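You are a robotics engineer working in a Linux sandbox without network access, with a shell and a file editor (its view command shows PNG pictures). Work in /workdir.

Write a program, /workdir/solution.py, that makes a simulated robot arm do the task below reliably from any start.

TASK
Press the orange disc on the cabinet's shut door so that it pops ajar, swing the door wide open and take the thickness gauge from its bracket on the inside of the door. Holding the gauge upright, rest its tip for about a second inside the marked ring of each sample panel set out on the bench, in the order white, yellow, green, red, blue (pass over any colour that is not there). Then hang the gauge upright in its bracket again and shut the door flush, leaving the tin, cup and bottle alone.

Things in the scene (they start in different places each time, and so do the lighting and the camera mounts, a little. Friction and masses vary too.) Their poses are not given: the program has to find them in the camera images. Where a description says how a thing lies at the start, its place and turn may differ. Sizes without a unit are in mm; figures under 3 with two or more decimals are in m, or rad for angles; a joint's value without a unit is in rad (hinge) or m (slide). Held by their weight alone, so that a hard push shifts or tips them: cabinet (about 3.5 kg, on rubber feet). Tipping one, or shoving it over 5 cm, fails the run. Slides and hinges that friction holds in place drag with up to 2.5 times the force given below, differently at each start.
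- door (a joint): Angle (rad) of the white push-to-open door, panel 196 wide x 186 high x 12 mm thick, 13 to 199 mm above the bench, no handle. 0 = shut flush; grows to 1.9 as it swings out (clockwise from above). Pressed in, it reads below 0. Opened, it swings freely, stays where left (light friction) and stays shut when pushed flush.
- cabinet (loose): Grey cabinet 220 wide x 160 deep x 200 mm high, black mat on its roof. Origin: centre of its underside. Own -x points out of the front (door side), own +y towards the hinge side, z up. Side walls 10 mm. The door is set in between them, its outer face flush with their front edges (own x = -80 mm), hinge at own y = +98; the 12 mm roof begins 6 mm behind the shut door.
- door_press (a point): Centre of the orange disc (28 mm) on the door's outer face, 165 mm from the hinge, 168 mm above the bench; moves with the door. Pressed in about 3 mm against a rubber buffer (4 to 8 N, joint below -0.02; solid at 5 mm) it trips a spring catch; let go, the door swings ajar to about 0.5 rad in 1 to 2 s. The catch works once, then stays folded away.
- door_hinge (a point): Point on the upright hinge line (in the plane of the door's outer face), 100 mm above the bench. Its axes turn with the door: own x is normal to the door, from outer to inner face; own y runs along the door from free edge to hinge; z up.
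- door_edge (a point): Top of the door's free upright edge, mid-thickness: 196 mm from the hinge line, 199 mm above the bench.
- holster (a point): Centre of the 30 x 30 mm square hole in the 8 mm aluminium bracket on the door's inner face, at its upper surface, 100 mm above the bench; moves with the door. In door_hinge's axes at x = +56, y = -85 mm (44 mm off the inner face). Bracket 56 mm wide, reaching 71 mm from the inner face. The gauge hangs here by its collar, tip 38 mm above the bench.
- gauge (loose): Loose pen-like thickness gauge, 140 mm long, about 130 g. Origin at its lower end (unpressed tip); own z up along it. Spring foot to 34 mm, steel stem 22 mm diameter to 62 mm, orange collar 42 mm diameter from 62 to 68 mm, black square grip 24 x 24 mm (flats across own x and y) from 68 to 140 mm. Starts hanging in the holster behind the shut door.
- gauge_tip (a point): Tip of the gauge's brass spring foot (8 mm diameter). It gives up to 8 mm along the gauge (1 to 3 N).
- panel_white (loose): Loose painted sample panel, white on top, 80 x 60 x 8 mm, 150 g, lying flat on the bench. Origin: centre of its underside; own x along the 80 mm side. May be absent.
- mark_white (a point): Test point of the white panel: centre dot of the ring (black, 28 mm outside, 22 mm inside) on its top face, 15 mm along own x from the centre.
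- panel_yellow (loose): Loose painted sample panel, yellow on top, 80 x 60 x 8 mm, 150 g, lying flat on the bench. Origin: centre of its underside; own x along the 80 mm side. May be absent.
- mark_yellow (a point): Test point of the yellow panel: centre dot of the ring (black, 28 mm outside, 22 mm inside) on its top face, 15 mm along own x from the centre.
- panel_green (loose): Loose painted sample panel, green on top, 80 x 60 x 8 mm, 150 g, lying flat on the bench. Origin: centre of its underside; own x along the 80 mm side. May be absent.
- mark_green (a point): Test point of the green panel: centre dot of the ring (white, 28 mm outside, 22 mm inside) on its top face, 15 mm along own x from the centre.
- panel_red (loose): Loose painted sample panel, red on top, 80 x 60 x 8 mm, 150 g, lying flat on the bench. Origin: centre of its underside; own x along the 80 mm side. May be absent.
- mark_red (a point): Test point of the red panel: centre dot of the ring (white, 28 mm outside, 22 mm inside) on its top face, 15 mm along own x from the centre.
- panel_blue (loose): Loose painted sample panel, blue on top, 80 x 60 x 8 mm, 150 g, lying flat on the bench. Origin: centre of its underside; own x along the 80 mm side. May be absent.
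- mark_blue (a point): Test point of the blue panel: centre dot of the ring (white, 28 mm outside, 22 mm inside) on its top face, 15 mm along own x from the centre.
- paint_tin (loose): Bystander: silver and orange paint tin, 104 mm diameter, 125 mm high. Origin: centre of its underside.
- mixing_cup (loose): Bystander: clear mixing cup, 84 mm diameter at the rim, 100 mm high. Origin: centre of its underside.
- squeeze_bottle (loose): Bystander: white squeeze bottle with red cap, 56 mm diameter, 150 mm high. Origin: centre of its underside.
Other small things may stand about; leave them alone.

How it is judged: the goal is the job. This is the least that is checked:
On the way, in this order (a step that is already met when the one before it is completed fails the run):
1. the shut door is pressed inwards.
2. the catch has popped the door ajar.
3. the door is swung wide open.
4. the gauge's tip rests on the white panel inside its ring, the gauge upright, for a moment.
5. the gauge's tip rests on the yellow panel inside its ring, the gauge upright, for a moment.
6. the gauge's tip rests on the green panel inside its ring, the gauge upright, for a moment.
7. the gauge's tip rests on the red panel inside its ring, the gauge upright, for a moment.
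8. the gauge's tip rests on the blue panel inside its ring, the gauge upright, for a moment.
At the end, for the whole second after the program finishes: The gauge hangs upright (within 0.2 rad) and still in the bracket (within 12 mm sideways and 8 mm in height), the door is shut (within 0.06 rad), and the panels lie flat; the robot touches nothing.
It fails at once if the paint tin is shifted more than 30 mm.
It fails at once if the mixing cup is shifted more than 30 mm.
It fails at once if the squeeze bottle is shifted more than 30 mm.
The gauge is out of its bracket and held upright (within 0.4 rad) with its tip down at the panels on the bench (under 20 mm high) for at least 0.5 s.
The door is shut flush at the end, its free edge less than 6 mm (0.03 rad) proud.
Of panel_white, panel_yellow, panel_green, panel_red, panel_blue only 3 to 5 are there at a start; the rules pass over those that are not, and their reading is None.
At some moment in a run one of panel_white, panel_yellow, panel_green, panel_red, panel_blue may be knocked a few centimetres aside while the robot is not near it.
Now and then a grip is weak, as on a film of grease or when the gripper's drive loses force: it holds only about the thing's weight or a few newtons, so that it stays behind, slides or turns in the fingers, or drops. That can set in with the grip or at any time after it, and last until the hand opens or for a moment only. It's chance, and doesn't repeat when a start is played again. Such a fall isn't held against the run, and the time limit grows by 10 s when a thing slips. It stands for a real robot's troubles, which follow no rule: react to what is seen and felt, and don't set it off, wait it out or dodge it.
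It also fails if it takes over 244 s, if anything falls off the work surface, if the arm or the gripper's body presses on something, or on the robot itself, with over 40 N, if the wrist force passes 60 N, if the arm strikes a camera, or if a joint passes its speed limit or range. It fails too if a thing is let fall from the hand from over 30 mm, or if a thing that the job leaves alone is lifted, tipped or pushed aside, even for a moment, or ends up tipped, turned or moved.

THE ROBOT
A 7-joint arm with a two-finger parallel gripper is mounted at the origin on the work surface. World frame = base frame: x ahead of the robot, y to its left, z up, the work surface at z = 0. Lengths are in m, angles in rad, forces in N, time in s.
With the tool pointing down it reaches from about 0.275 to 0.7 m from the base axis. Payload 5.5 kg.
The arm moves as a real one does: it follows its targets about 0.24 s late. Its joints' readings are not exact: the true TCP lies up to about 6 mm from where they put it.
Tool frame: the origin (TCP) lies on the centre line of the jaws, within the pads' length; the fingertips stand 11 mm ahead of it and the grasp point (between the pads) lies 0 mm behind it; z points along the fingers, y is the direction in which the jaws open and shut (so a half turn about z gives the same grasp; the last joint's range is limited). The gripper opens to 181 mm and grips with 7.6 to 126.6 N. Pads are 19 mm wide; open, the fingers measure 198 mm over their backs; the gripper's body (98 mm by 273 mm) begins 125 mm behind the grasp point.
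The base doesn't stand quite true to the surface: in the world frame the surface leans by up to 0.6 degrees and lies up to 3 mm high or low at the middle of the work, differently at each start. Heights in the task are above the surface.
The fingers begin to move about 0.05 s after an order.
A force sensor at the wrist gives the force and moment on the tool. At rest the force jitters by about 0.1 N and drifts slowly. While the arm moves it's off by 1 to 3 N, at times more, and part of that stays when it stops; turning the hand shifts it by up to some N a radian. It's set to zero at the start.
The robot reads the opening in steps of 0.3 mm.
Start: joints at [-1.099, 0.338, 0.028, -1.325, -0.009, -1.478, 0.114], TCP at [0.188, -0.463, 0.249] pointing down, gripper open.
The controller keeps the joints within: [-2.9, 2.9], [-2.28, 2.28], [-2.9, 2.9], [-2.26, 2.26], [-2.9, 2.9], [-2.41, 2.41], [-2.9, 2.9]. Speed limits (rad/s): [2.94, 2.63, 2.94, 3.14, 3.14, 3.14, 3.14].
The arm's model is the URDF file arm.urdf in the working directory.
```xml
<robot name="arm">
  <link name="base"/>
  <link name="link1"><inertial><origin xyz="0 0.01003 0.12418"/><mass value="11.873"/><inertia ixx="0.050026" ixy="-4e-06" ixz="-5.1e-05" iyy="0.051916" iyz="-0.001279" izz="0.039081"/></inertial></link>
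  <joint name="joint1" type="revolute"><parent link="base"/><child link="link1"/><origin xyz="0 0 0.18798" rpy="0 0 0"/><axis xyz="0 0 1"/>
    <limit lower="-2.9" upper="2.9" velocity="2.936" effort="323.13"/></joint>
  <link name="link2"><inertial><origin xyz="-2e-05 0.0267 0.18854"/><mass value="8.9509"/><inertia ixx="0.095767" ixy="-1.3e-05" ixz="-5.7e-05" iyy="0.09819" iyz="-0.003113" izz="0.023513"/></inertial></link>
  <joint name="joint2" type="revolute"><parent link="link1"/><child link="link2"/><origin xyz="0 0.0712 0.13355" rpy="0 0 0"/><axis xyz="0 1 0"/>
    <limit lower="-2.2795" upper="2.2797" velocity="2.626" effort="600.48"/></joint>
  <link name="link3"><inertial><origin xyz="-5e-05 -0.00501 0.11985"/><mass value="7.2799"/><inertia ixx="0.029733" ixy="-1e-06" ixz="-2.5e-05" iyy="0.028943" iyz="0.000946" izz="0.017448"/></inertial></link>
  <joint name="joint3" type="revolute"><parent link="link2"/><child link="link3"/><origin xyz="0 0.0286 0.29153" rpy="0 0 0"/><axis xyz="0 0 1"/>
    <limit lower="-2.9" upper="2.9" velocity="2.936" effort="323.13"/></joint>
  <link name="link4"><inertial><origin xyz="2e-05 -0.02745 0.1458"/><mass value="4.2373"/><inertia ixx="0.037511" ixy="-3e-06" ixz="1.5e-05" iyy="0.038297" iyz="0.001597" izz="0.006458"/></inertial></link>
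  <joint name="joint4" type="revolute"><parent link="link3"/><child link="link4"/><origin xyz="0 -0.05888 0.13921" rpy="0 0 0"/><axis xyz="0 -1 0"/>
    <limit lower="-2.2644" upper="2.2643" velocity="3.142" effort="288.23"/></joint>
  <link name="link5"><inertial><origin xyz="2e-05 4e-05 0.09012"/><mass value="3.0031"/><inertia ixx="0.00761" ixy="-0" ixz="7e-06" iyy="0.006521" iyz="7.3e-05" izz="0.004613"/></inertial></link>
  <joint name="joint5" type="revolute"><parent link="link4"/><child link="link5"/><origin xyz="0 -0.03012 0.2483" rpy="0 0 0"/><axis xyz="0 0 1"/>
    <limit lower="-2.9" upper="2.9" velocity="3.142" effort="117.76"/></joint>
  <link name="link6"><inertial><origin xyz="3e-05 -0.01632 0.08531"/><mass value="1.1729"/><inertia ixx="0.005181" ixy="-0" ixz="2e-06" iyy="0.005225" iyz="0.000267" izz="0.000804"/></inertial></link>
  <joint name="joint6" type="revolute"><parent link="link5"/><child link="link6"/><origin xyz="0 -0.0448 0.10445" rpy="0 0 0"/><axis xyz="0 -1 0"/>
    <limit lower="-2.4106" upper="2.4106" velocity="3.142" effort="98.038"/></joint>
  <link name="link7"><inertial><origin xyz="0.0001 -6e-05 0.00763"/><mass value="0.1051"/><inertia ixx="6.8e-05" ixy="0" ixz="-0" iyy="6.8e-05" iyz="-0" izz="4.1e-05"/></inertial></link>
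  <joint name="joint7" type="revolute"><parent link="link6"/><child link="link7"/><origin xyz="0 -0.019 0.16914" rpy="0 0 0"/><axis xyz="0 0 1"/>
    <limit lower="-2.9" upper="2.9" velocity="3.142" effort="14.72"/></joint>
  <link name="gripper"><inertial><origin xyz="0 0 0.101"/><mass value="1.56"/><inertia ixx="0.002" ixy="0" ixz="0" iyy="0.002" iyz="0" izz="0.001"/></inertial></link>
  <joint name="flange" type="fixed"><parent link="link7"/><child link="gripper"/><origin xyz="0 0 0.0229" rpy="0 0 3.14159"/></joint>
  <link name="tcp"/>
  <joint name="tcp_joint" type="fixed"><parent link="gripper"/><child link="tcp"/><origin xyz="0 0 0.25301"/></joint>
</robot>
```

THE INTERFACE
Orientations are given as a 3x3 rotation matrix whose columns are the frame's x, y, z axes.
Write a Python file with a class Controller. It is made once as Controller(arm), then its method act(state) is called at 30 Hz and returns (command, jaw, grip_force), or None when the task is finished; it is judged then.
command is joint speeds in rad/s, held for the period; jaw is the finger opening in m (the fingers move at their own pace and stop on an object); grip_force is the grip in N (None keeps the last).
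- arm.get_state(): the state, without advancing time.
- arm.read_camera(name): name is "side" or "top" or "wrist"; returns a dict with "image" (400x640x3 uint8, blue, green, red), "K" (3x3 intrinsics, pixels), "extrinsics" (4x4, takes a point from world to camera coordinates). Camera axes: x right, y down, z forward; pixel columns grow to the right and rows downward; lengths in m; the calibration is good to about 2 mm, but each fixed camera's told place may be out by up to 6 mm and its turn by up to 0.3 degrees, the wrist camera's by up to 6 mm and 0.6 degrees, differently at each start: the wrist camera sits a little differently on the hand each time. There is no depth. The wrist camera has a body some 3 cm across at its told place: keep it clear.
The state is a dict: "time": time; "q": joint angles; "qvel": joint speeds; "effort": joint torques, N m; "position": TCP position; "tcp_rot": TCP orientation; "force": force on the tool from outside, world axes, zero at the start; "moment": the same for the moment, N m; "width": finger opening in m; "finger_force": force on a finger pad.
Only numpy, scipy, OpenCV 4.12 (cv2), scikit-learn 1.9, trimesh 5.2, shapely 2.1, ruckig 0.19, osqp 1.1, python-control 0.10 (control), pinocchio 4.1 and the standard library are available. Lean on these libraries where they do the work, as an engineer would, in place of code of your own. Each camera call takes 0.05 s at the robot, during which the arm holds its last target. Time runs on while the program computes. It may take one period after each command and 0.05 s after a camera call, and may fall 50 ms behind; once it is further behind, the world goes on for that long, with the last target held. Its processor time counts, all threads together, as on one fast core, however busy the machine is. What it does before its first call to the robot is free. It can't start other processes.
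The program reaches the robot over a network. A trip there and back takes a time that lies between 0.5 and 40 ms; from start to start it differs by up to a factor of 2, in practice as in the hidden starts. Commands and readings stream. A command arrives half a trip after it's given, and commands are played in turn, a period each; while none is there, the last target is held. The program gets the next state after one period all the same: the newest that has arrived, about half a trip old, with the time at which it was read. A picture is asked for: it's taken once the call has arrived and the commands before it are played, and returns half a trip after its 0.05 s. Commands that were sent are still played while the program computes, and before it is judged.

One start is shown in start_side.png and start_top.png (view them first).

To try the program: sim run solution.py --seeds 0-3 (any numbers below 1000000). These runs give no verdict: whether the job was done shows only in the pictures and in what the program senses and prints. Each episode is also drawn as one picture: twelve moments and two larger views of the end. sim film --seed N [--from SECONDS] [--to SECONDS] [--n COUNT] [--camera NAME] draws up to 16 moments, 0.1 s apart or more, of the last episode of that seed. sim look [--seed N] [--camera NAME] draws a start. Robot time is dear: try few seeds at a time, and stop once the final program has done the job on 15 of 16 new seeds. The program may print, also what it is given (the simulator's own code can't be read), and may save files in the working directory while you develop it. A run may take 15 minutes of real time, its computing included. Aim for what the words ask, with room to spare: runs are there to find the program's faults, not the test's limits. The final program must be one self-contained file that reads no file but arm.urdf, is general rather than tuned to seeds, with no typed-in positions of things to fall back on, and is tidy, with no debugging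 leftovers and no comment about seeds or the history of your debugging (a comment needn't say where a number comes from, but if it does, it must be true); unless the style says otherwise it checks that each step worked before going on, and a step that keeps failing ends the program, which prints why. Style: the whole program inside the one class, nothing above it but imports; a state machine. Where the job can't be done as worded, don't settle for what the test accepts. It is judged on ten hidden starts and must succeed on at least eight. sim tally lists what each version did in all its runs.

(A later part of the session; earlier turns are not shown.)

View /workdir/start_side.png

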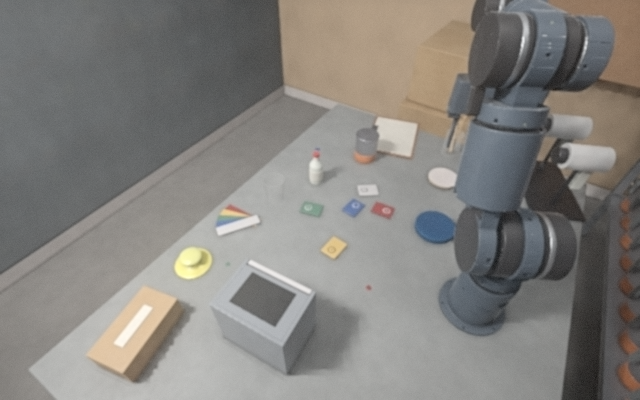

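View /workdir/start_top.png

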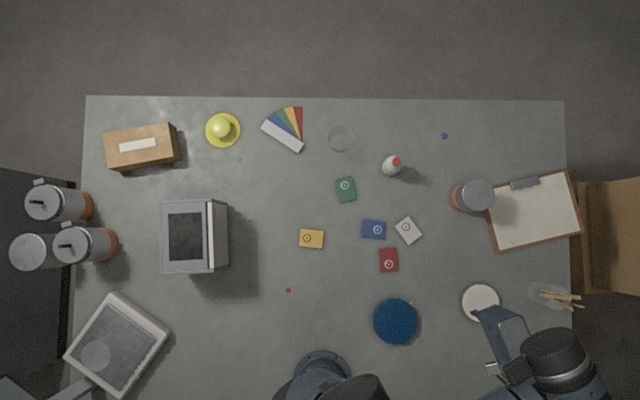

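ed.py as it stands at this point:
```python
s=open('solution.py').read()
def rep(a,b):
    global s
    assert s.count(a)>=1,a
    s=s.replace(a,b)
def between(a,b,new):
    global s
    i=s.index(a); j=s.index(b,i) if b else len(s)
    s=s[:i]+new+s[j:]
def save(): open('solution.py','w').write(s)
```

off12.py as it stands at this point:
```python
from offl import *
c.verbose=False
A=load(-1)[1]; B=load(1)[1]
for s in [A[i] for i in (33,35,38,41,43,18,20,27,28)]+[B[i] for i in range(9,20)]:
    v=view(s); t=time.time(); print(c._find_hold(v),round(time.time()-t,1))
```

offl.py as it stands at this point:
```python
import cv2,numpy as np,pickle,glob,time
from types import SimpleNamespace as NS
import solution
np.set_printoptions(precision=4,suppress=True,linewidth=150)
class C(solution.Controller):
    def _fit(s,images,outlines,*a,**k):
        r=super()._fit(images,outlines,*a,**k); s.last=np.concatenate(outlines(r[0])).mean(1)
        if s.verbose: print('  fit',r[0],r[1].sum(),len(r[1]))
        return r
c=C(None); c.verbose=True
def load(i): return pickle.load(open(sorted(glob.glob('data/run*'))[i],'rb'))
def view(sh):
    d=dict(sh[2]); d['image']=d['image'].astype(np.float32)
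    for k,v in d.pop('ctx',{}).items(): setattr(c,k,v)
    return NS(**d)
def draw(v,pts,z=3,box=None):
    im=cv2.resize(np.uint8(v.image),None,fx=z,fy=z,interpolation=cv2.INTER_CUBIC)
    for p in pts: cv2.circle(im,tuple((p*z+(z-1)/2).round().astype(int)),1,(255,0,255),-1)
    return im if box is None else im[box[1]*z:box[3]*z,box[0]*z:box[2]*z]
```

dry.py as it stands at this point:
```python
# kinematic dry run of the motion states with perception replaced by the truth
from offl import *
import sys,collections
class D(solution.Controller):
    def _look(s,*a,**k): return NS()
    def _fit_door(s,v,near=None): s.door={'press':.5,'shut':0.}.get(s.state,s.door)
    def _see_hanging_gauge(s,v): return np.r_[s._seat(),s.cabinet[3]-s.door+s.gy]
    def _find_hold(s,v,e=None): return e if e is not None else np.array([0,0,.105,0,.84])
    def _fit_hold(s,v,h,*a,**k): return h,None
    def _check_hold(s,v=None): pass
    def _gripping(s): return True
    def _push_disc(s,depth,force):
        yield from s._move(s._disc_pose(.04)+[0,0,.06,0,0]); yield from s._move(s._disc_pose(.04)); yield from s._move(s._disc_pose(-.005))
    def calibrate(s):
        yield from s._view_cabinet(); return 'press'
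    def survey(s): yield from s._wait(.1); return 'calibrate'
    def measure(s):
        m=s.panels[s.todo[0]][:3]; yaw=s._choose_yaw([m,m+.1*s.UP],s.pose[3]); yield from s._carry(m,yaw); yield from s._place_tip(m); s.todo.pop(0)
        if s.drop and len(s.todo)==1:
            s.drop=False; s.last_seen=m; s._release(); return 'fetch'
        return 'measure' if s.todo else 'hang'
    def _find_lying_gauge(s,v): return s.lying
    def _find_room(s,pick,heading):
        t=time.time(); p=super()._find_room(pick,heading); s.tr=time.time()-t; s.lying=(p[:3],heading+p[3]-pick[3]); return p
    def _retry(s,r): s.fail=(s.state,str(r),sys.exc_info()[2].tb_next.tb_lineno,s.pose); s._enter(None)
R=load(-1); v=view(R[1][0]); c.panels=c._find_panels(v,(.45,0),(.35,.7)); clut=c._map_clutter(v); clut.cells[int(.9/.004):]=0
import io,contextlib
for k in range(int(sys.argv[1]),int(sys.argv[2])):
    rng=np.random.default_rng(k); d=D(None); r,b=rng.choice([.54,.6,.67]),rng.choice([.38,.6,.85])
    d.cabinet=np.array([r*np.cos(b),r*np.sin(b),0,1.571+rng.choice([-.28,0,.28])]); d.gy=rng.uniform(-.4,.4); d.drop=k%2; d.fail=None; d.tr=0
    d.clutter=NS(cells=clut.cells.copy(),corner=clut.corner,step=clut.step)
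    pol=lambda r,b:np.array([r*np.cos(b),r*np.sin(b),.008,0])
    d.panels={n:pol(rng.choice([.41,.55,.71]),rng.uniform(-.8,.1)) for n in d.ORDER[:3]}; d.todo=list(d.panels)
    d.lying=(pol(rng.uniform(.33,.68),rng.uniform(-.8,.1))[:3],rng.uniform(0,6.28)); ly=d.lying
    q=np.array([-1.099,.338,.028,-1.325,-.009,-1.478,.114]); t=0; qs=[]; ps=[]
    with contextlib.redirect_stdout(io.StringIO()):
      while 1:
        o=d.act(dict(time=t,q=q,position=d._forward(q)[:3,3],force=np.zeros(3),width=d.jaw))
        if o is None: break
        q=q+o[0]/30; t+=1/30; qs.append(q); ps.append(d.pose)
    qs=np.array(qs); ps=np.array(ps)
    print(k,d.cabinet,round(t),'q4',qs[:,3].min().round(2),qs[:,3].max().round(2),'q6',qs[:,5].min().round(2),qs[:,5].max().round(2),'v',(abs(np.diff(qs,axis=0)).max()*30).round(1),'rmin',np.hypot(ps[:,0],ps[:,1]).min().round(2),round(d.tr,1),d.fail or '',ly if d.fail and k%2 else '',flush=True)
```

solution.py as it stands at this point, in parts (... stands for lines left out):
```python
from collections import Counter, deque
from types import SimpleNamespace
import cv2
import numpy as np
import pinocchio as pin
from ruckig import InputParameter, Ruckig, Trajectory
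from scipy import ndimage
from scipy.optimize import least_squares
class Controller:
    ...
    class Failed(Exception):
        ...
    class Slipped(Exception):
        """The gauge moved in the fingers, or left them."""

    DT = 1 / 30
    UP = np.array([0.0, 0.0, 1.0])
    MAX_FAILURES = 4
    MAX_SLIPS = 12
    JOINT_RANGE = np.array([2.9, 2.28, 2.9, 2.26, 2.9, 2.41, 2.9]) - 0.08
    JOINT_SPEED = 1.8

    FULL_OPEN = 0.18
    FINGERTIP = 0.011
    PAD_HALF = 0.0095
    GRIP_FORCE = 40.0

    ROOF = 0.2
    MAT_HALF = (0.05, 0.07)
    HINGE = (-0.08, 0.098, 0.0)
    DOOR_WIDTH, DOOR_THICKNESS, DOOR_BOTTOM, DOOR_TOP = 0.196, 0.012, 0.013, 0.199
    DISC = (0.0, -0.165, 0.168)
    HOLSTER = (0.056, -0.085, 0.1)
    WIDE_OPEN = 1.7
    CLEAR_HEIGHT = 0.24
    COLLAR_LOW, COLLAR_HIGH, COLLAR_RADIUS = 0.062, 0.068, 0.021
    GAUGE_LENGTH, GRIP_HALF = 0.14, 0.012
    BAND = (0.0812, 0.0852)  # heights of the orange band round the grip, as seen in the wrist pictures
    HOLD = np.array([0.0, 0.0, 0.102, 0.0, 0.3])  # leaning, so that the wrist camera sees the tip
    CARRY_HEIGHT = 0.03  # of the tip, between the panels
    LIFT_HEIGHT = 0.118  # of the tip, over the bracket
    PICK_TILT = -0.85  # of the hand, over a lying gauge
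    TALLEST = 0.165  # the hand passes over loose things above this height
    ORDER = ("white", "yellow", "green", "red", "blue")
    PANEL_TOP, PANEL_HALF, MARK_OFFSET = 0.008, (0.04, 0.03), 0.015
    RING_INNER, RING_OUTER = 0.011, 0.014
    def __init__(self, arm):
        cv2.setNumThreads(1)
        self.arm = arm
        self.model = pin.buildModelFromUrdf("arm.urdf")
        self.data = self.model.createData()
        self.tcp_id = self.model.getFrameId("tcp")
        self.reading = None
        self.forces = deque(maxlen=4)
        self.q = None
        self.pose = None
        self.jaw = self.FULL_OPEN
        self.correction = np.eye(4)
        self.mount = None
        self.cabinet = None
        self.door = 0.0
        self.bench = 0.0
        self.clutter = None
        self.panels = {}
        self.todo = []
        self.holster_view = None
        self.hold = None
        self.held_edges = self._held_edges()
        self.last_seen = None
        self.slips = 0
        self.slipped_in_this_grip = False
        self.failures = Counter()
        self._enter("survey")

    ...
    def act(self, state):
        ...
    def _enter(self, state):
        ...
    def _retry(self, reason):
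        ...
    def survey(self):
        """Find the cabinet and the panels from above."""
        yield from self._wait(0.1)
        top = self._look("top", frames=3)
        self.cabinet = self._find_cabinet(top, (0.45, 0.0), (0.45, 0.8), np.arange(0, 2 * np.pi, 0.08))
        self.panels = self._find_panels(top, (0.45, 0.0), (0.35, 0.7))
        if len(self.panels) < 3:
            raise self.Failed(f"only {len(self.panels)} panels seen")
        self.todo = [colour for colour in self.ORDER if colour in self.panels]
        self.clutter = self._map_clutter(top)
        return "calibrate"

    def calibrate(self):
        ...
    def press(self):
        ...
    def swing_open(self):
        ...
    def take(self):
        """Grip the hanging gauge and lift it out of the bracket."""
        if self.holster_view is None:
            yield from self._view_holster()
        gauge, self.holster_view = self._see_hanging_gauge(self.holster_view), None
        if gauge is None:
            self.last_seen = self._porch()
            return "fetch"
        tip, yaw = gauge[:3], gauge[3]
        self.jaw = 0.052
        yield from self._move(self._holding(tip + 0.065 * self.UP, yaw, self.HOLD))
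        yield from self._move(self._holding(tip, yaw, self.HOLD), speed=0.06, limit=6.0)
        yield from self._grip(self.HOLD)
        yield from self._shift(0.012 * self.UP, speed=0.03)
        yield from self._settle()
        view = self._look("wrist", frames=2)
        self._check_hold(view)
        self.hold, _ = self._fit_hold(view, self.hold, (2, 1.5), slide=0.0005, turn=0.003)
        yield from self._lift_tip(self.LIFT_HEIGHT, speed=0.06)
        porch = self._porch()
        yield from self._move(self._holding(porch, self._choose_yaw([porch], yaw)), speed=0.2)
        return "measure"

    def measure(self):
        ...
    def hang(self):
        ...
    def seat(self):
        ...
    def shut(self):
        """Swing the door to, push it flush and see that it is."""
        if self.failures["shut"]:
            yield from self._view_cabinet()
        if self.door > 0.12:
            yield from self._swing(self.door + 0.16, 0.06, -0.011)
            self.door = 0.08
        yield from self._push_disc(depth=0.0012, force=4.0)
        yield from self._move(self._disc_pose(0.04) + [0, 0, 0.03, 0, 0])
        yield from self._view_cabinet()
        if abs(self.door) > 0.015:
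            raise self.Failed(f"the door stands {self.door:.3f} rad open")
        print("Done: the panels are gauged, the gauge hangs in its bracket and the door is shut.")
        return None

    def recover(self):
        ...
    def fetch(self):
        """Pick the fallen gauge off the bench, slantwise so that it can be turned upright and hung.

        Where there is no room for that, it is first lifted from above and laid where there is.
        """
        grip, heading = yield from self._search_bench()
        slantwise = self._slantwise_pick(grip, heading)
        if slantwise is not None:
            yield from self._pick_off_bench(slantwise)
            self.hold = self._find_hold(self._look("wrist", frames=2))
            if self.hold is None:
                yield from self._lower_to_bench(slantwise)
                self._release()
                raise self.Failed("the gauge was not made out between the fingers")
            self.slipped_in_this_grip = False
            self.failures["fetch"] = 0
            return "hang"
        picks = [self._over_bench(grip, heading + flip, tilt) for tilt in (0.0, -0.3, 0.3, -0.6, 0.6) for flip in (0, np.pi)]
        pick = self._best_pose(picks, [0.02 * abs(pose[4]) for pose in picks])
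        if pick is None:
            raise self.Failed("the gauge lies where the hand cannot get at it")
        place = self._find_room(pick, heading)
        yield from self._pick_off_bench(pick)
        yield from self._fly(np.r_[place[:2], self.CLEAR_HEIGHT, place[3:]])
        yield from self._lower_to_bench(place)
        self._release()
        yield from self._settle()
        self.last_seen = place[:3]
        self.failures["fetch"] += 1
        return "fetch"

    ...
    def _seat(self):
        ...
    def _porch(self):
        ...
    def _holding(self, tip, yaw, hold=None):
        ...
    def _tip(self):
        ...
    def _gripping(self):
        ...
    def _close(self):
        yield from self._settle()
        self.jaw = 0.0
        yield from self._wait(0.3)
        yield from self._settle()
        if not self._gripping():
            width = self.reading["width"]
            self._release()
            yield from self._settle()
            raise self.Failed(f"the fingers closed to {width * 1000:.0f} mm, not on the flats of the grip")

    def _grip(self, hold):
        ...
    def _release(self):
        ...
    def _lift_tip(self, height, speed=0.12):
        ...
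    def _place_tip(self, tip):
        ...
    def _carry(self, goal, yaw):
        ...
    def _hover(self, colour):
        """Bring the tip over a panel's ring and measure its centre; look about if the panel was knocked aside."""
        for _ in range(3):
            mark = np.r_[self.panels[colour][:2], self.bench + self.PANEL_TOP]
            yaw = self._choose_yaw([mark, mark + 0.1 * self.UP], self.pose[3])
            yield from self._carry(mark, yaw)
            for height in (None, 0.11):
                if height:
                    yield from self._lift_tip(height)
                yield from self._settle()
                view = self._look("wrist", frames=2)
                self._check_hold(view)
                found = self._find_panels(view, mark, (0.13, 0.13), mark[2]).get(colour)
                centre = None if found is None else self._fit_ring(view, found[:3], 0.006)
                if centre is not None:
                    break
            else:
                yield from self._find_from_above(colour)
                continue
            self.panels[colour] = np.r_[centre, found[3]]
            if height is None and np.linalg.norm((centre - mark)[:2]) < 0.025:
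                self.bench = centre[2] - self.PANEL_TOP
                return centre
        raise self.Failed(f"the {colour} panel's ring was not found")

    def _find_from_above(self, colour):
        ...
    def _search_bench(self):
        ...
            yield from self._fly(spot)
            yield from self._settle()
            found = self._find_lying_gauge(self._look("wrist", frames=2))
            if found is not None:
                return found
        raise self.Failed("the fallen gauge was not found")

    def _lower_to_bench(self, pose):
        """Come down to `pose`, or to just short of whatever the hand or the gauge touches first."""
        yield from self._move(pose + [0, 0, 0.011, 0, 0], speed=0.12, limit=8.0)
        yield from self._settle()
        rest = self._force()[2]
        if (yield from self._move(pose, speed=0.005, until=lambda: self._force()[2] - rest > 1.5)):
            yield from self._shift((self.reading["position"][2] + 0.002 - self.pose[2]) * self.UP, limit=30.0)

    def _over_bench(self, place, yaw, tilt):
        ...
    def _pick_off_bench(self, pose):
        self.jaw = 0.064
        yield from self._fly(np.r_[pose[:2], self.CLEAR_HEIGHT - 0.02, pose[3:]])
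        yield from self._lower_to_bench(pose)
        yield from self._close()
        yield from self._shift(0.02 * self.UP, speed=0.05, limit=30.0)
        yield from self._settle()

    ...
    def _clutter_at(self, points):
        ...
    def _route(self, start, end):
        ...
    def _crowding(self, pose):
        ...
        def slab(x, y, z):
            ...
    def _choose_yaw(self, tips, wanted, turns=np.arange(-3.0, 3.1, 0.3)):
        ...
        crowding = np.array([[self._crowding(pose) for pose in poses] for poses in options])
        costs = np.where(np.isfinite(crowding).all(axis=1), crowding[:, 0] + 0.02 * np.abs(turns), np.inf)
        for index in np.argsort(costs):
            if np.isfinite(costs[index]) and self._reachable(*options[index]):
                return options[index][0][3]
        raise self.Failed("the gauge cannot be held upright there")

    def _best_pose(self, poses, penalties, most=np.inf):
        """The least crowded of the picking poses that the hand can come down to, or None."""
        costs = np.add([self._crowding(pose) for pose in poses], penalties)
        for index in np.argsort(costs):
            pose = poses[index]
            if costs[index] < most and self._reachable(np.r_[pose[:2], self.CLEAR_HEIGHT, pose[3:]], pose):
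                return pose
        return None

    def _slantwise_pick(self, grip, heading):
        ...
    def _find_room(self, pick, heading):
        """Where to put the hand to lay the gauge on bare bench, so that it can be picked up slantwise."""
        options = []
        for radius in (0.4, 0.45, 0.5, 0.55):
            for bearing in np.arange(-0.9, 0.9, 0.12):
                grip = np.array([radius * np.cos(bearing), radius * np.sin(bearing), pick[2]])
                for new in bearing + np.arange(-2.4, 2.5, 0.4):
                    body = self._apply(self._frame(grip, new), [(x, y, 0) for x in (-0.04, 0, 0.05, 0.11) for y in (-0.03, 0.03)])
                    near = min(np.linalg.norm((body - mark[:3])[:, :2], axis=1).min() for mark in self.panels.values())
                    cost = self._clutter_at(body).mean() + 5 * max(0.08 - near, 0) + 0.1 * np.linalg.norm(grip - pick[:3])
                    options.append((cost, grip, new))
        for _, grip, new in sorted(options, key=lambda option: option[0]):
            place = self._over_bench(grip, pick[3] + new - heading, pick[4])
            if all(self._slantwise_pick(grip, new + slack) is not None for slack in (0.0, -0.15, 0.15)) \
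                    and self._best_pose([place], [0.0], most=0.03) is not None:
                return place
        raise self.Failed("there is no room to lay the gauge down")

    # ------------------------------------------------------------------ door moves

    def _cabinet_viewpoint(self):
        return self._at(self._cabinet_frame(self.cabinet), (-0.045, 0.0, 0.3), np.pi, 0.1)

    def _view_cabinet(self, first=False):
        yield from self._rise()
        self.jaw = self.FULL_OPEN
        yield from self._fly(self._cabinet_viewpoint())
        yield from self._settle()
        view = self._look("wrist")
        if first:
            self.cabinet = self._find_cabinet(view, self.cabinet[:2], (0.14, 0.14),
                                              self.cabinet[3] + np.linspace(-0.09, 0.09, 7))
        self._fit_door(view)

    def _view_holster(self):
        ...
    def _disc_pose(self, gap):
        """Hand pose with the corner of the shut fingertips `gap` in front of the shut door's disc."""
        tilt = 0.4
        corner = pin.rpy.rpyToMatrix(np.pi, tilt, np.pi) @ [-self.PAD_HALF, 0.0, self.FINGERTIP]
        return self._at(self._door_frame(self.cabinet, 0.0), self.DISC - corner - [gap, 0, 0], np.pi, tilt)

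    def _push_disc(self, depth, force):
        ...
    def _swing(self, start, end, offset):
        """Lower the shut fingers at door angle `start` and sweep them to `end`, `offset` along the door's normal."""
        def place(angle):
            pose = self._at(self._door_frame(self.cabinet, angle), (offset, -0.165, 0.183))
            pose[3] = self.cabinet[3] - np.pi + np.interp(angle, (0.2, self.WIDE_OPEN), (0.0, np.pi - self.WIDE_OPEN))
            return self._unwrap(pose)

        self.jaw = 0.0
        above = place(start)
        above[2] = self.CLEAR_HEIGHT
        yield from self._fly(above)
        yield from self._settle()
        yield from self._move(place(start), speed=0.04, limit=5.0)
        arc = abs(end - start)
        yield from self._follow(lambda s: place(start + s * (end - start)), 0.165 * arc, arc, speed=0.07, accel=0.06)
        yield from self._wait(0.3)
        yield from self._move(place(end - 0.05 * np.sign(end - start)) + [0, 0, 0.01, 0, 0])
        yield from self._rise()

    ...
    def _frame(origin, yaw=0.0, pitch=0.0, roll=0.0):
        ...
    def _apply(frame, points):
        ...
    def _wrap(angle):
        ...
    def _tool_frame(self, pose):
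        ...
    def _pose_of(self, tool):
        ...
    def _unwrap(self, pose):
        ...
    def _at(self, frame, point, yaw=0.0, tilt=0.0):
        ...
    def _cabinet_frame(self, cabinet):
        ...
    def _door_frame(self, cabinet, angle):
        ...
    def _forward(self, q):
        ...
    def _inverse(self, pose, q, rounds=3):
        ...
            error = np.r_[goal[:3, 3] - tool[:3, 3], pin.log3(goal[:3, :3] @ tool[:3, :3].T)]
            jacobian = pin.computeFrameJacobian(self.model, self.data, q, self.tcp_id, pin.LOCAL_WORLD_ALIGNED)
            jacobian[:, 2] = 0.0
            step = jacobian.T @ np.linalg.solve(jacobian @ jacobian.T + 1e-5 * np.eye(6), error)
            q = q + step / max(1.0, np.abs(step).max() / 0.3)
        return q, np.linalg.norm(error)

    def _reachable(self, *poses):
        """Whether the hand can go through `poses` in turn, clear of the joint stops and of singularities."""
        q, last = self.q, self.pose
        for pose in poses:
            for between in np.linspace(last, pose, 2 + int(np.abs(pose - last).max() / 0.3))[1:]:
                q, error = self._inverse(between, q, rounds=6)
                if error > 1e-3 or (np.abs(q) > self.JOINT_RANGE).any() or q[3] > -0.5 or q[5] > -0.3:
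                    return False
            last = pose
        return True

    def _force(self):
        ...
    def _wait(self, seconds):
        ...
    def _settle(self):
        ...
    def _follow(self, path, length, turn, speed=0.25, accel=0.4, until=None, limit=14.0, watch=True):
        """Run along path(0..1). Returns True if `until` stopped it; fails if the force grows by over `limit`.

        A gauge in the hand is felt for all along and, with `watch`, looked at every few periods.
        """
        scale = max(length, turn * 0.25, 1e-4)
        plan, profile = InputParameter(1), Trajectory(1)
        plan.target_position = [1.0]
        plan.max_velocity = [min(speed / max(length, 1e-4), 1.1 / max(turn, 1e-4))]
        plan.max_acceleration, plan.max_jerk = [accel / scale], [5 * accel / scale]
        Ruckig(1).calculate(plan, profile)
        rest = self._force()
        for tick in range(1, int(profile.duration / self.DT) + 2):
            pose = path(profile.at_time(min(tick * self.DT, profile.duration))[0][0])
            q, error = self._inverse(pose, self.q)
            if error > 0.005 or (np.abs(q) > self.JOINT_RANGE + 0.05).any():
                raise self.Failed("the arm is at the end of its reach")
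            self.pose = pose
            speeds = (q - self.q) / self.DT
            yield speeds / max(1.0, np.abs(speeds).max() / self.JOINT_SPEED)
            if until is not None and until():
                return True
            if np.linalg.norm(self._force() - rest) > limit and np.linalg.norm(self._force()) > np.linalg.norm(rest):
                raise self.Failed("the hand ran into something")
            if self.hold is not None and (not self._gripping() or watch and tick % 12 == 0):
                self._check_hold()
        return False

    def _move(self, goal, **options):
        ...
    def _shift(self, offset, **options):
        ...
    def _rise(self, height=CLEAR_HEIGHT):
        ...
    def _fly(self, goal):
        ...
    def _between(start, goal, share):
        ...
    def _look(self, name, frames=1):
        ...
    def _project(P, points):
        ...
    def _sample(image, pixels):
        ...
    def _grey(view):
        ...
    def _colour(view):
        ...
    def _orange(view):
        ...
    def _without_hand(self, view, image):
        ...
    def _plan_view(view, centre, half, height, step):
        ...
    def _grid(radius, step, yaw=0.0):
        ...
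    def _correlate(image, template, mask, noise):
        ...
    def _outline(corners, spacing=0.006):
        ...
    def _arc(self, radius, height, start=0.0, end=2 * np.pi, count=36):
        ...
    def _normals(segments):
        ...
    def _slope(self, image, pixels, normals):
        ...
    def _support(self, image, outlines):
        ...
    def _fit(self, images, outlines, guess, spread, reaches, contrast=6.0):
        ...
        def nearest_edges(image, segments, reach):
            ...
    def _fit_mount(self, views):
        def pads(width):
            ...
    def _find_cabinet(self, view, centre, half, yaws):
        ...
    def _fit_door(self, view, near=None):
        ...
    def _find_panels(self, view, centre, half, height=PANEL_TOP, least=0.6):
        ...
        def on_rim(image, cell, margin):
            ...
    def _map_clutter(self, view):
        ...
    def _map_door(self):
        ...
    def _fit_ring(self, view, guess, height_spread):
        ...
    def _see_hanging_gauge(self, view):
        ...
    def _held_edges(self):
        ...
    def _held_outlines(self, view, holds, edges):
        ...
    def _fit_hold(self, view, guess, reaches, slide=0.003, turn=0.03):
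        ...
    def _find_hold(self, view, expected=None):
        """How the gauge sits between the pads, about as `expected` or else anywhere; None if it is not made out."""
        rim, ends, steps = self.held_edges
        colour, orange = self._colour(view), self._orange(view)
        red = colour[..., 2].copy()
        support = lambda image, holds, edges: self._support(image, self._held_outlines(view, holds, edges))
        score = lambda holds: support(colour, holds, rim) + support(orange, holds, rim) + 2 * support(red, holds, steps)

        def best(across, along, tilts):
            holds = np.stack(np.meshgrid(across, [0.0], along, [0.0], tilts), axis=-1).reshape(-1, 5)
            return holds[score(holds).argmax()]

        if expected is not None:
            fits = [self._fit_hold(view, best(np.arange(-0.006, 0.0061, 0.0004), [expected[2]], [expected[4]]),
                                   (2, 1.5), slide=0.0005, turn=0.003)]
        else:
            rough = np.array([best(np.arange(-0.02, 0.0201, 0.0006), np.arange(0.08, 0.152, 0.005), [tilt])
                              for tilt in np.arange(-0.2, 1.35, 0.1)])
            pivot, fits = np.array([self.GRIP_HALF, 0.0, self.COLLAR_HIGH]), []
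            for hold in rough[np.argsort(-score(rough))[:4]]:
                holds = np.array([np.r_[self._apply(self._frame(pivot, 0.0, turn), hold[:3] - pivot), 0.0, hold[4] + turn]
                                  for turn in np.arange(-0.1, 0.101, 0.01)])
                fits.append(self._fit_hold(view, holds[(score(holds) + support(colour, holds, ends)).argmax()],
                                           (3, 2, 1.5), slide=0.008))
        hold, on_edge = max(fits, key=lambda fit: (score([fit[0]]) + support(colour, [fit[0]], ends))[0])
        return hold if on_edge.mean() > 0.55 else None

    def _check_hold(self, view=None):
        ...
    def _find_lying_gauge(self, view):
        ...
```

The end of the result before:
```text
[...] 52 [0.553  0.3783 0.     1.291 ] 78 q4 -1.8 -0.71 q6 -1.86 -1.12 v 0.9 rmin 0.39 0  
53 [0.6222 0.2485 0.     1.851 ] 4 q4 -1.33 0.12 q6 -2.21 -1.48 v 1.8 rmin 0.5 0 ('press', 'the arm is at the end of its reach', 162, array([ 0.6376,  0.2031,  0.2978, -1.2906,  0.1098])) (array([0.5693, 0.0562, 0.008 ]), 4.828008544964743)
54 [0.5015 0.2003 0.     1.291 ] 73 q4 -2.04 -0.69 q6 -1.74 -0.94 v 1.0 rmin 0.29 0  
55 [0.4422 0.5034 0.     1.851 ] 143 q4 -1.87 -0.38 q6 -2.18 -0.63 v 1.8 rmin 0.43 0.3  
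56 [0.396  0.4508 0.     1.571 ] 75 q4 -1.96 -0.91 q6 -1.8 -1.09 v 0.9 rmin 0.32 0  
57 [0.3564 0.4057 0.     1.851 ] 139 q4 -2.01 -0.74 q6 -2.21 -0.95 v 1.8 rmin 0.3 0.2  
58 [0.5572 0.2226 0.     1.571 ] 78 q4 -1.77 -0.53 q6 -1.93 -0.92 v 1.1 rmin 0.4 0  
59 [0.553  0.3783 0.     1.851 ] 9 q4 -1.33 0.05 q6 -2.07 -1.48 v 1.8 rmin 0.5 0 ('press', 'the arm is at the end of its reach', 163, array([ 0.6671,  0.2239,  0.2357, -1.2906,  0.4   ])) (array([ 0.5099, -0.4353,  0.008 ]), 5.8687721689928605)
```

```bash
cd /workdir; python - <<'E'
from ed import *
rep("    JOINT_SPEED = 1.8\n","    JOINT_SPEED = 1.8\n    SHOULDER_HEIGHT, WRIST_TO_TCP = 0.3215, 0.445\n    SPAN = (0.385, 0.768)  # from shoulder to wrist, with the elbow neither at its stop nor straight\n")
rep('''    def _reachable(self, *poses):''','''    def _within_span(self, pose):
        """`pose`, shifted towards or away from the base if the elbow would have to straighten or fold too far."""
        wrist = self._apply(self._tool_frame(pose), (0.0, 0.0, -self.WRIST_TO_TCP))
        radius = np.hypot(*wrist[:2])
        allowed = np.sqrt(np.maximum(np.square(self.SPAN) - (wrist[2] - self.SHOULDER_HEIGHT) ** 2, 0.26 ** 2))
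        return pose + np.r_[wrist[:2] * (np.clip(radius, *allowed) / radius - 1), 0.0, 0.0, 0.0]

    def _reachable(self, *poses):''')
between("        for pose in poses:\n            for between","            last = pose",'''        for pose in poses:
            if np.abs(self._within_span(pose) - pose).max() > 1e-6:
                return False
            for between in np.linspace(last, pose, 2 + int(np.abs(pose - last).max() / 0.3))[1:]:
                q, error = self._inverse(self._within_span(between), q, rounds=6)
                if error > 1e-3 or (np.abs(q) > self.JOINT_RANGE).any() or q[5] > -0.3:
                    return False
''')
rep("pose = path(profile.at_time(min(tick * self.DT, profile.duration))[0][0])","pose = self._within_span(path(profile.at_time(min(tick * self.DT, profile.duration))[0][0]))")
between("    def _cabinet_viewpoint","    def _view_cabinet",'''    def _choose_lean(self):
        """Turn and tilt of the hand at the cabinet's front: the farther off that is, the more it leans to the base."""
        for self.lean in ((0.0, 0.1), (-0.3, 0.25), (-0.6, 0.35), (-0.9, 0.4)):
            poses = (self._cabinet_viewpoint(), self._disc_pose(0.05) + [0, 0, 0.07, 0, 0], self._disc_pose(-0.01),
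                     self._swing_pose(0.3, 0.0) + [0, 0, 0.06, 0, 0])
            if self._reachable(*[pose + np.r_[0.03 * pose[:2], 0, 0, 0] for pose in poses]):
                return

    def _cabinet_viewpoint(self):
        turn, tilt = self.lean
        back = -0.1 * self._tool_frame([0, 0, 0, np.pi + turn, tilt])[:3, 2]
        return self._at(self._cabinet_frame(self.cabinet), back + (-0.035, 0.0, self.ROOF), np.pi + turn, tilt)

''')
between("        tilt = 0.4\n","    def _push_disc",'''        yaw, tilt = np.pi + self.lean[0], 0.4
        across = self.FINGER_THICKNESS * np.clip(self.lean[0] / 0.3, -1, 1)
        corner = self._apply(self._tool_frame([0, 0, 0, yaw, tilt]), (-self.PAD_HALF, -across, self.FINGERTIP))
        return self._at(self._door_frame(self.cabinet, 0.0), self.DISC - corner - [gap, 0, 0], yaw, tilt)

    def _swing_pose(self, angle, offset):
        """Hand pose with the fingers `offset` along the normal of the door at `angle`, just below its top."""
        place = self._apply(self._door_frame(self.cabinet, angle), (offset, self.DISC[1], 0.183))
        yaw = np.interp(angle, (0.4, self.WIDE_OPEN), (self.lean[0] - np.pi, -self.WIDE_OPEN))
        return self._unwrap(np.r_[place, self.cabinet[3] + yaw, np.interp(angle, (0.4, 1.3), (self.lean[1], 0.0))])

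''')
between("        def place(angle):","        self.jaw = 0.0\n        above",'''        place = lambda angle: self._swing_pose(angle, offset)
''')
rep("    PAD_HALF = 0.0095\n","    FINGER_THICKNESS = 0.0085\n    PAD_HALF = 0.0095\n")
rep('''        self.clutter = self._map_clutter(top)
''','''        self.clutter = self._map_clutter(top)
        self._choose_lean()
''')
rep("        self.door = 0.0\n        self.bench","        self.lean = None\n        self.door = 0.0\n        self.bench")
rep("self._choose_yaw([mark, mark + 0.1 * self.UP], self.pose[3])","self._choose_yaw([mark, mark + 0.04 * self.UP], self.pose[3])")
between("        picks = [self._over_bench","        if pick is None:",'''        options = [(heading + skew, self._over_bench(grip, heading + skew + flip, tilt), 0.02 * abs(tilt) + 0.1 * abs(skew))
                   for tilt in (0.0, -0.4, 0.4, -0.8, 0.8) for flip in (0.0, np.pi) for skew in (0.0, -0.4, 0.4)]
        headings, picks, penalties = zip(*options)
        choice = self._best_pick(picks, penalties)
''')
rep('''        if pick is None:
            raise self.Failed("the gauge lies where the hand cannot get at it")
        place = self._find_room(pick, heading)
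''','''        if choice is None:
            raise self.Failed("the gauge lies where the hand cannot get at it")
        pick = picks[choice]
        place = self._find_room(pick, headings[choice])
''')
between("    def _best_pose","    def _find_room",'''    def _best_pick(self, poses, penalties, most=np.inf):
        """Index of the least crowded of the poses that the hand can come down to, or None."""
        costs = np.add([self._crowding(pose) for pose in poses], penalties)
        for index in np.argsort(costs):
            if costs[index] < most and self._reachable(poses[index] + [0, 0, self.TALLEST, 0, 0], poses[index]):
                return index
        return None

    def _slantwise_pick(self, grip, heading):
        pose = self._over_bench(grip, heading, self.PICK_TILT)
        return None if self._best_pick([pose], [0.0], most=0.02) is None else pose

''')
rep("self._best_pose([place]","self._best_pick([place]")
rep('''        yield from self._fly(np.r_[pose[:2], self.CLEAR_HEIGHT - 0.02, pose[3:]])
        yield from self._lower_to_bench(pose)
''','''        yield from self._go_down_to(pose)
''')
rep('''        yield from self._fly(np.r_[place[:2], self.CLEAR_HEIGHT, place[3:]])
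        yield from self._lower_to_bench(place)
''','''        yield from self._go_down_to(place)
''')
rep('''    def _lower_to_bench(self, pose):''','''    def _go_down_to(self, pose):
        yield from self._fly(np.r_[pose[:2], self.CLEAR_HEIGHT, pose[3:]])
        yield from self._move(pose + [0, 0, self.TALLEST, 0, 0])
        yield from self._lower_to_bench(pose)

    def _lower_to_bench(self, pose):''')
rep("key=lambda fit: (score([fit[0]]) + support(colour, [fit[0]], ends))[0])","key=lambda fit: fit[1].mean() + score([fit[0]])[0] / 4 - 8 * abs(fit[0][0]))")
rep("self._move(pose + [0, 0, 0.011, 0, 0], speed=0.12, limit=8.0)","self._move(pose + [0, 0, 0.011, 0, 0], speed=0.15, limit=8.0)")
save()
E
sed -i "s/def survey(s): yield from s._wait(.1); return/def survey(s): yield from s._wait(.1); s._choose_lean(); return/; s/m+.1\*s.UP/m+.04*s.UP/; s/print(k,d.cabinet,/print(k,d.cabinet,d.lean,/" dry.py
python off12.py | tail -11
for i in 0 1 2 3; do OMP_NUM_THREADS=1 python dry.py $((i*25)) $((i*25+25)) > dry$i.txt 2>&1 & done; wait; cat dry?.txt | grep "('\|Error"; cat dry?.txt | grep -o "] (.*) [0-9]* q4" | cut -d')' -f1 | sort | uniq -c
python -c "
from offl import *
c.cabinet=np.zeros(4)
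for c.lean in ((0,.1),(-.6,.3)):
    T=c._tool_frame(c._disc_pose(0)); P=c._apply(T,[(x,y,.011) for x in(-.0095,.0095) for y in(-.0085,.0085)]); print(P[P[:,0].argmax()])"
```

```text
[ 0.0019 -0.0001  0.1008  0.      0.3171] 0.9
[ 0.0008 -0.0003  0.0985  0.      0.3388] 1.0
[ 0.0018 -0.0002  0.1008  0.      0.3118] 1.3
[ 0.0009 -0.0003  0.0994  0.      0.3106] 0.9
[ 0.0052 -0.0002  0.1064  0.      0.3113] 0.9
[ 0.0016 -0.0003  0.1011  0.      0.2869] 0.9
[ 0.0028 -0.0002  0.1023  0.      0.3131] 0.9
[ 0.0003 -0.0001  0.0987  0.      0.3003] 1.2
[ 0.001  -0.0001  0.0997  0.      0.3079] 1.1
[-0.0014 -0.0003  0.096   0.      0.2946] 0.9
[ 0.0003 -0.0003  0.0984  0.      0.3097] 0.9
5 [0.4422 0.5034 0.     1.291 ] (0.0, 0.1) 57 q4 -1.76 -0.45 q6 -2.37 -0.93 v 1.5 rmin 0.35 0.3 ('fetch', 'the arm is at the end of its reach', 345, array([ 0.3025, -0.2697,  0.24  , -0.5469,  0.8   ])) (array([ 0.2516, -0.2373,  0.008 ]), 6.274826002608648)
7 [0.553  0.3783 0.     1.851 ] (-0.6, 0.35) 87 q4 -2.05 -0.4 q6 -2.07 -0.84 v 1.8 rmin 0.4 0.2 ('hang', 'the gauge cannot be held upright there', 247, array([ 0.6619,  0.1399,  0.24  , -0.649 ,  0.    ])) (array([ 0.6153, -0.051 ,  0.008 ]), 2.9386315038585664)
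11 [0.5015 0.2003 0.     1.851 ] (0.0, 0.1) 42 q4 -1.63 -0.48 q6 -2.06 -1.05 v 1.1 rmin 0.48 0 ('fetch', 'the gauge lies where the hand cannot get at it', 341, array([0.5497, 0.0195, 0.24  , 0.0354, 0.    ])) (array([0.3749, 0.0201, 0.008 ]), 3.905428962761284)
25 [0.5572 0.2226 0.     1.851 ] (-0.3, 0.25) 56 q4 -2.03 -0.43 q6 -2.37 -0.93 v 1.8 rmin 0.41 0.2 ('fetch', 'the arm is at the end of its reach', 345, array([ 0.3268, -0.291 ,  0.24  , -0.2207,  0.8   ])) (array([ 0.4666, -0.3858,  0.008 ]), 1.4178438595196439)
29 [0.6222 0.2485 0.     1.571 ] (-0.3, 0.25) 81 q4 -1.65 -0.39 q6 -2.08 -0.91 v 1.8 rmin 0.46 0.2 ('hang', 'the gauge cannot be held upright there', 247, array([ 0.6623, -0.0108,  0.24  , -0.929 ,  0.    ])) (array([ 0.3296, -0.3253,  0.008 ]), 1.4959697186921772)
30 [0.5015 0.2003 0.     1.851 ] (0.0, 0.1) 33 q4 -1.54 -0.44 q6 -1.96 -1.28 v 0.9 rmin 0.48 0 ('measure', 'the gauge cannot be held upright there', 18, array([ 0.5306, -0.1449,  0.11  , -1.0752,  0.3   ])) 
32 [0.6222 0.2485 0.     1.851 ] (-0.9, 0.4) 36 q4 -1.81 -0.39 q6 -2.08 -0.85 v 1.1 rmin 0.5 0 ('measure', 'the gauge cannot be held upright there', 18, array([ 0.4802, -0.2682,  0.11  ,  1.8527,  0.3   ])) 
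37 [0.3564 0.4057 0.     1.571 ] (0.0, 0.1) 53 q4 -2.0 -0.54 q6 -2.36 -1.07 v 1.7 rmin 0.3 0.4 ('fetch', 'the arm is at the end of its reach', 345, array([ 0.3383, -0.2538,  0.24  , -0.225 ,  0.8   ])) (array([ 0.2839, -0.209 ,  0.008 ]), 0.6802571536888488)
44 [0.6222 0.2485 0.     1.851 ] (-0.9, 0.4) 37 q4 -2.11 -0.39 q6 -2.08 -0.88 v 1.1 rmin 0.41 0 ('measure', 'the gauge cannot be held upright there', 18, array([0.4089, 0.0296, 0.11  , 2.1756, 0.3   ])) 
45 [0.553  0.3783 0.     1.851 ] (-0.6, 0.35) 58 q4 -1.71 -0.43 q6 -2.07 -1.03 v 1.7 rmin 0.5 0 ('hang', 'the gauge cannot be held upright there', 247, array([ 0.6619,  0.1399,  0.24  , -0.649 , -0.    ])) (array([ 0.4887, -0.2255,  0.008 ]), 4.21561604197413)
53 [0.6222 0.2485 0.     1.851 ] (-0.9, 0.4) 44 q4 -1.67 -0.39 q6 -2.08 -1.0 v 1.1 rmin 0.5 0 ('fetch', 'the gauge lies where the hand cannot get at it', 341, array([ 0.539 , -0.1094,  0.24  , -0.2002,  0.    ])) (array([0.5693, 0.0562, 0.008 ]), 4.828008544964743)
59 [0.553  0.3783 0.     1.851 ] (-0.6, 0.35) 81 q4 -1.85 -0.38 q6 -2.06 -0.47 v 1.8 rmin 0.5 0.4 ('hang', 'the gauge cannot be held upright there', 247, array([ 0.6619,  0.1399,  0.24  , -0.649 , -0.    ])) (array([ 0.5099, -0.4353,  0.008 ]), 5.8687721689928605)
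60 [0.5015 0.2003 0.     1.571 ] (0.0, 0.1) 30 q4 -1.75 -0.65 q6 -1.95 -1.23 v 0.8 rmin 0.41 0 ('measure', 'the gauge cannot be held upright there', 18, array([ 0.5416, -0.059 ,  0.22  , -0.4852,  0.3   ])) 
61 [0.4952 0.3388 0.     1.851 ] (0.0, 0.1) 34 q4 -1.55 -0.53 q6 -1.97 -1.28 v 1.1 rmin 0.48 0 ('measure', 'the gauge cannot be held upright there', 18, array([ 0.7007, -0.1143,  0.11  ,  1.4879,  0.3   ])) (array([ 0.5359, -0.3882,  0.008 ]), 4.304645420821144)
71 [0.6222 0.2485 0.     1.571 ] (-0.3, 0.25) 87 q4 -2.03 -0.43 q6 -2.22 -0.74 v 1.8 rmin 0.4 0.8 ('hang', 'the gauge cannot be held upright there', 247, array([ 0.6623, -0.0108,  0.24  , -0.929 ,  0.    ])) (array([ 0.3863, -0.1056,  0.008 ]), 0.24383386280161728)
73 [0.553  0.3783 0.     1.851 ] (-0.6, 0.35) 85 q4 -2.06 -0.38 q6 -2.07 -0.73 v 1.8 rmin 0.39 0.3 ('hang', 'the gauge cannot be held upright there', 247, array([ 0.6619,  0.1399,  0.24  , -0.649 , -0.    ])) (array([ 0.3895, -0.016 ,  0.008 ]), 4.541936723561328)
83 [0.6222 0.2485 0.     1.571 ] (-0.3, 0.25) 82 q4 -2.07 -0.42 q6 -2.08 -0.83 v 1.8 rmin 0.41 0.5 ('hang', 'the gauge cannot be held upright there', 247, array([ 0.6623, -0.0108,  0.24  , -0.929 , -0.    ])) (array([ 0.4222, -0.212 ,  0.008 ]), 3.7417306114804143)
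85 [0.6222 0.2485 0.     1.851 ] (-0.9, 0.4) 84 q4 -2.08 -0.39 q6 -2.08 -0.76 v 1.8 rmin 0.41 0.2 ('hang', 'the gauge cannot be held upright there', 247, array([ 0.6765,  0.0096,  0.24  , -0.649 ,  0.    ])) (array([ 0.451 , -0.3358,  0.008 ]), 3.299480286077526)
91 [0.6222 0.2485 0.     1.571 ] (-0.3, 0.25) 82 q4 -1.85 -0.43 q6 -2.08 -0.95 v 1.8 rmin 0.5 0.3 ('hang', 'the gauge cannot be held upright there', 247, array([ 0.6623, -0.0108,  0.24  , -0.929 ,  0.    ])) (array([ 0.581 , -0.2745,  0.008 ]), 3.6034642641510457)
99 [0.553  0.3783 0.     1.851 ] (-0.6, 0.35) 59 q4 -1.65 -0.38 q6 -2.19 -1.01 v 1.8 rmin 0.5 0 ('hang', 'the gauge cannot be held upright there', 247, array([ 0.6619,  0.1399,  0.24  , -0.649 ,  0.    ])) (array([ 0.4868, -0.194 ,  0.008 ]), 3.8311642903620653)
     19 ] (-0.3, 0.25
      5 ] (-0.6, 0.35
      4 ] (-0.9, 0.4
     72 ] (0.0, 0.1
[-0.08   -0.0755  0.168 ]
[-0.08  -0.067  0.168]
```

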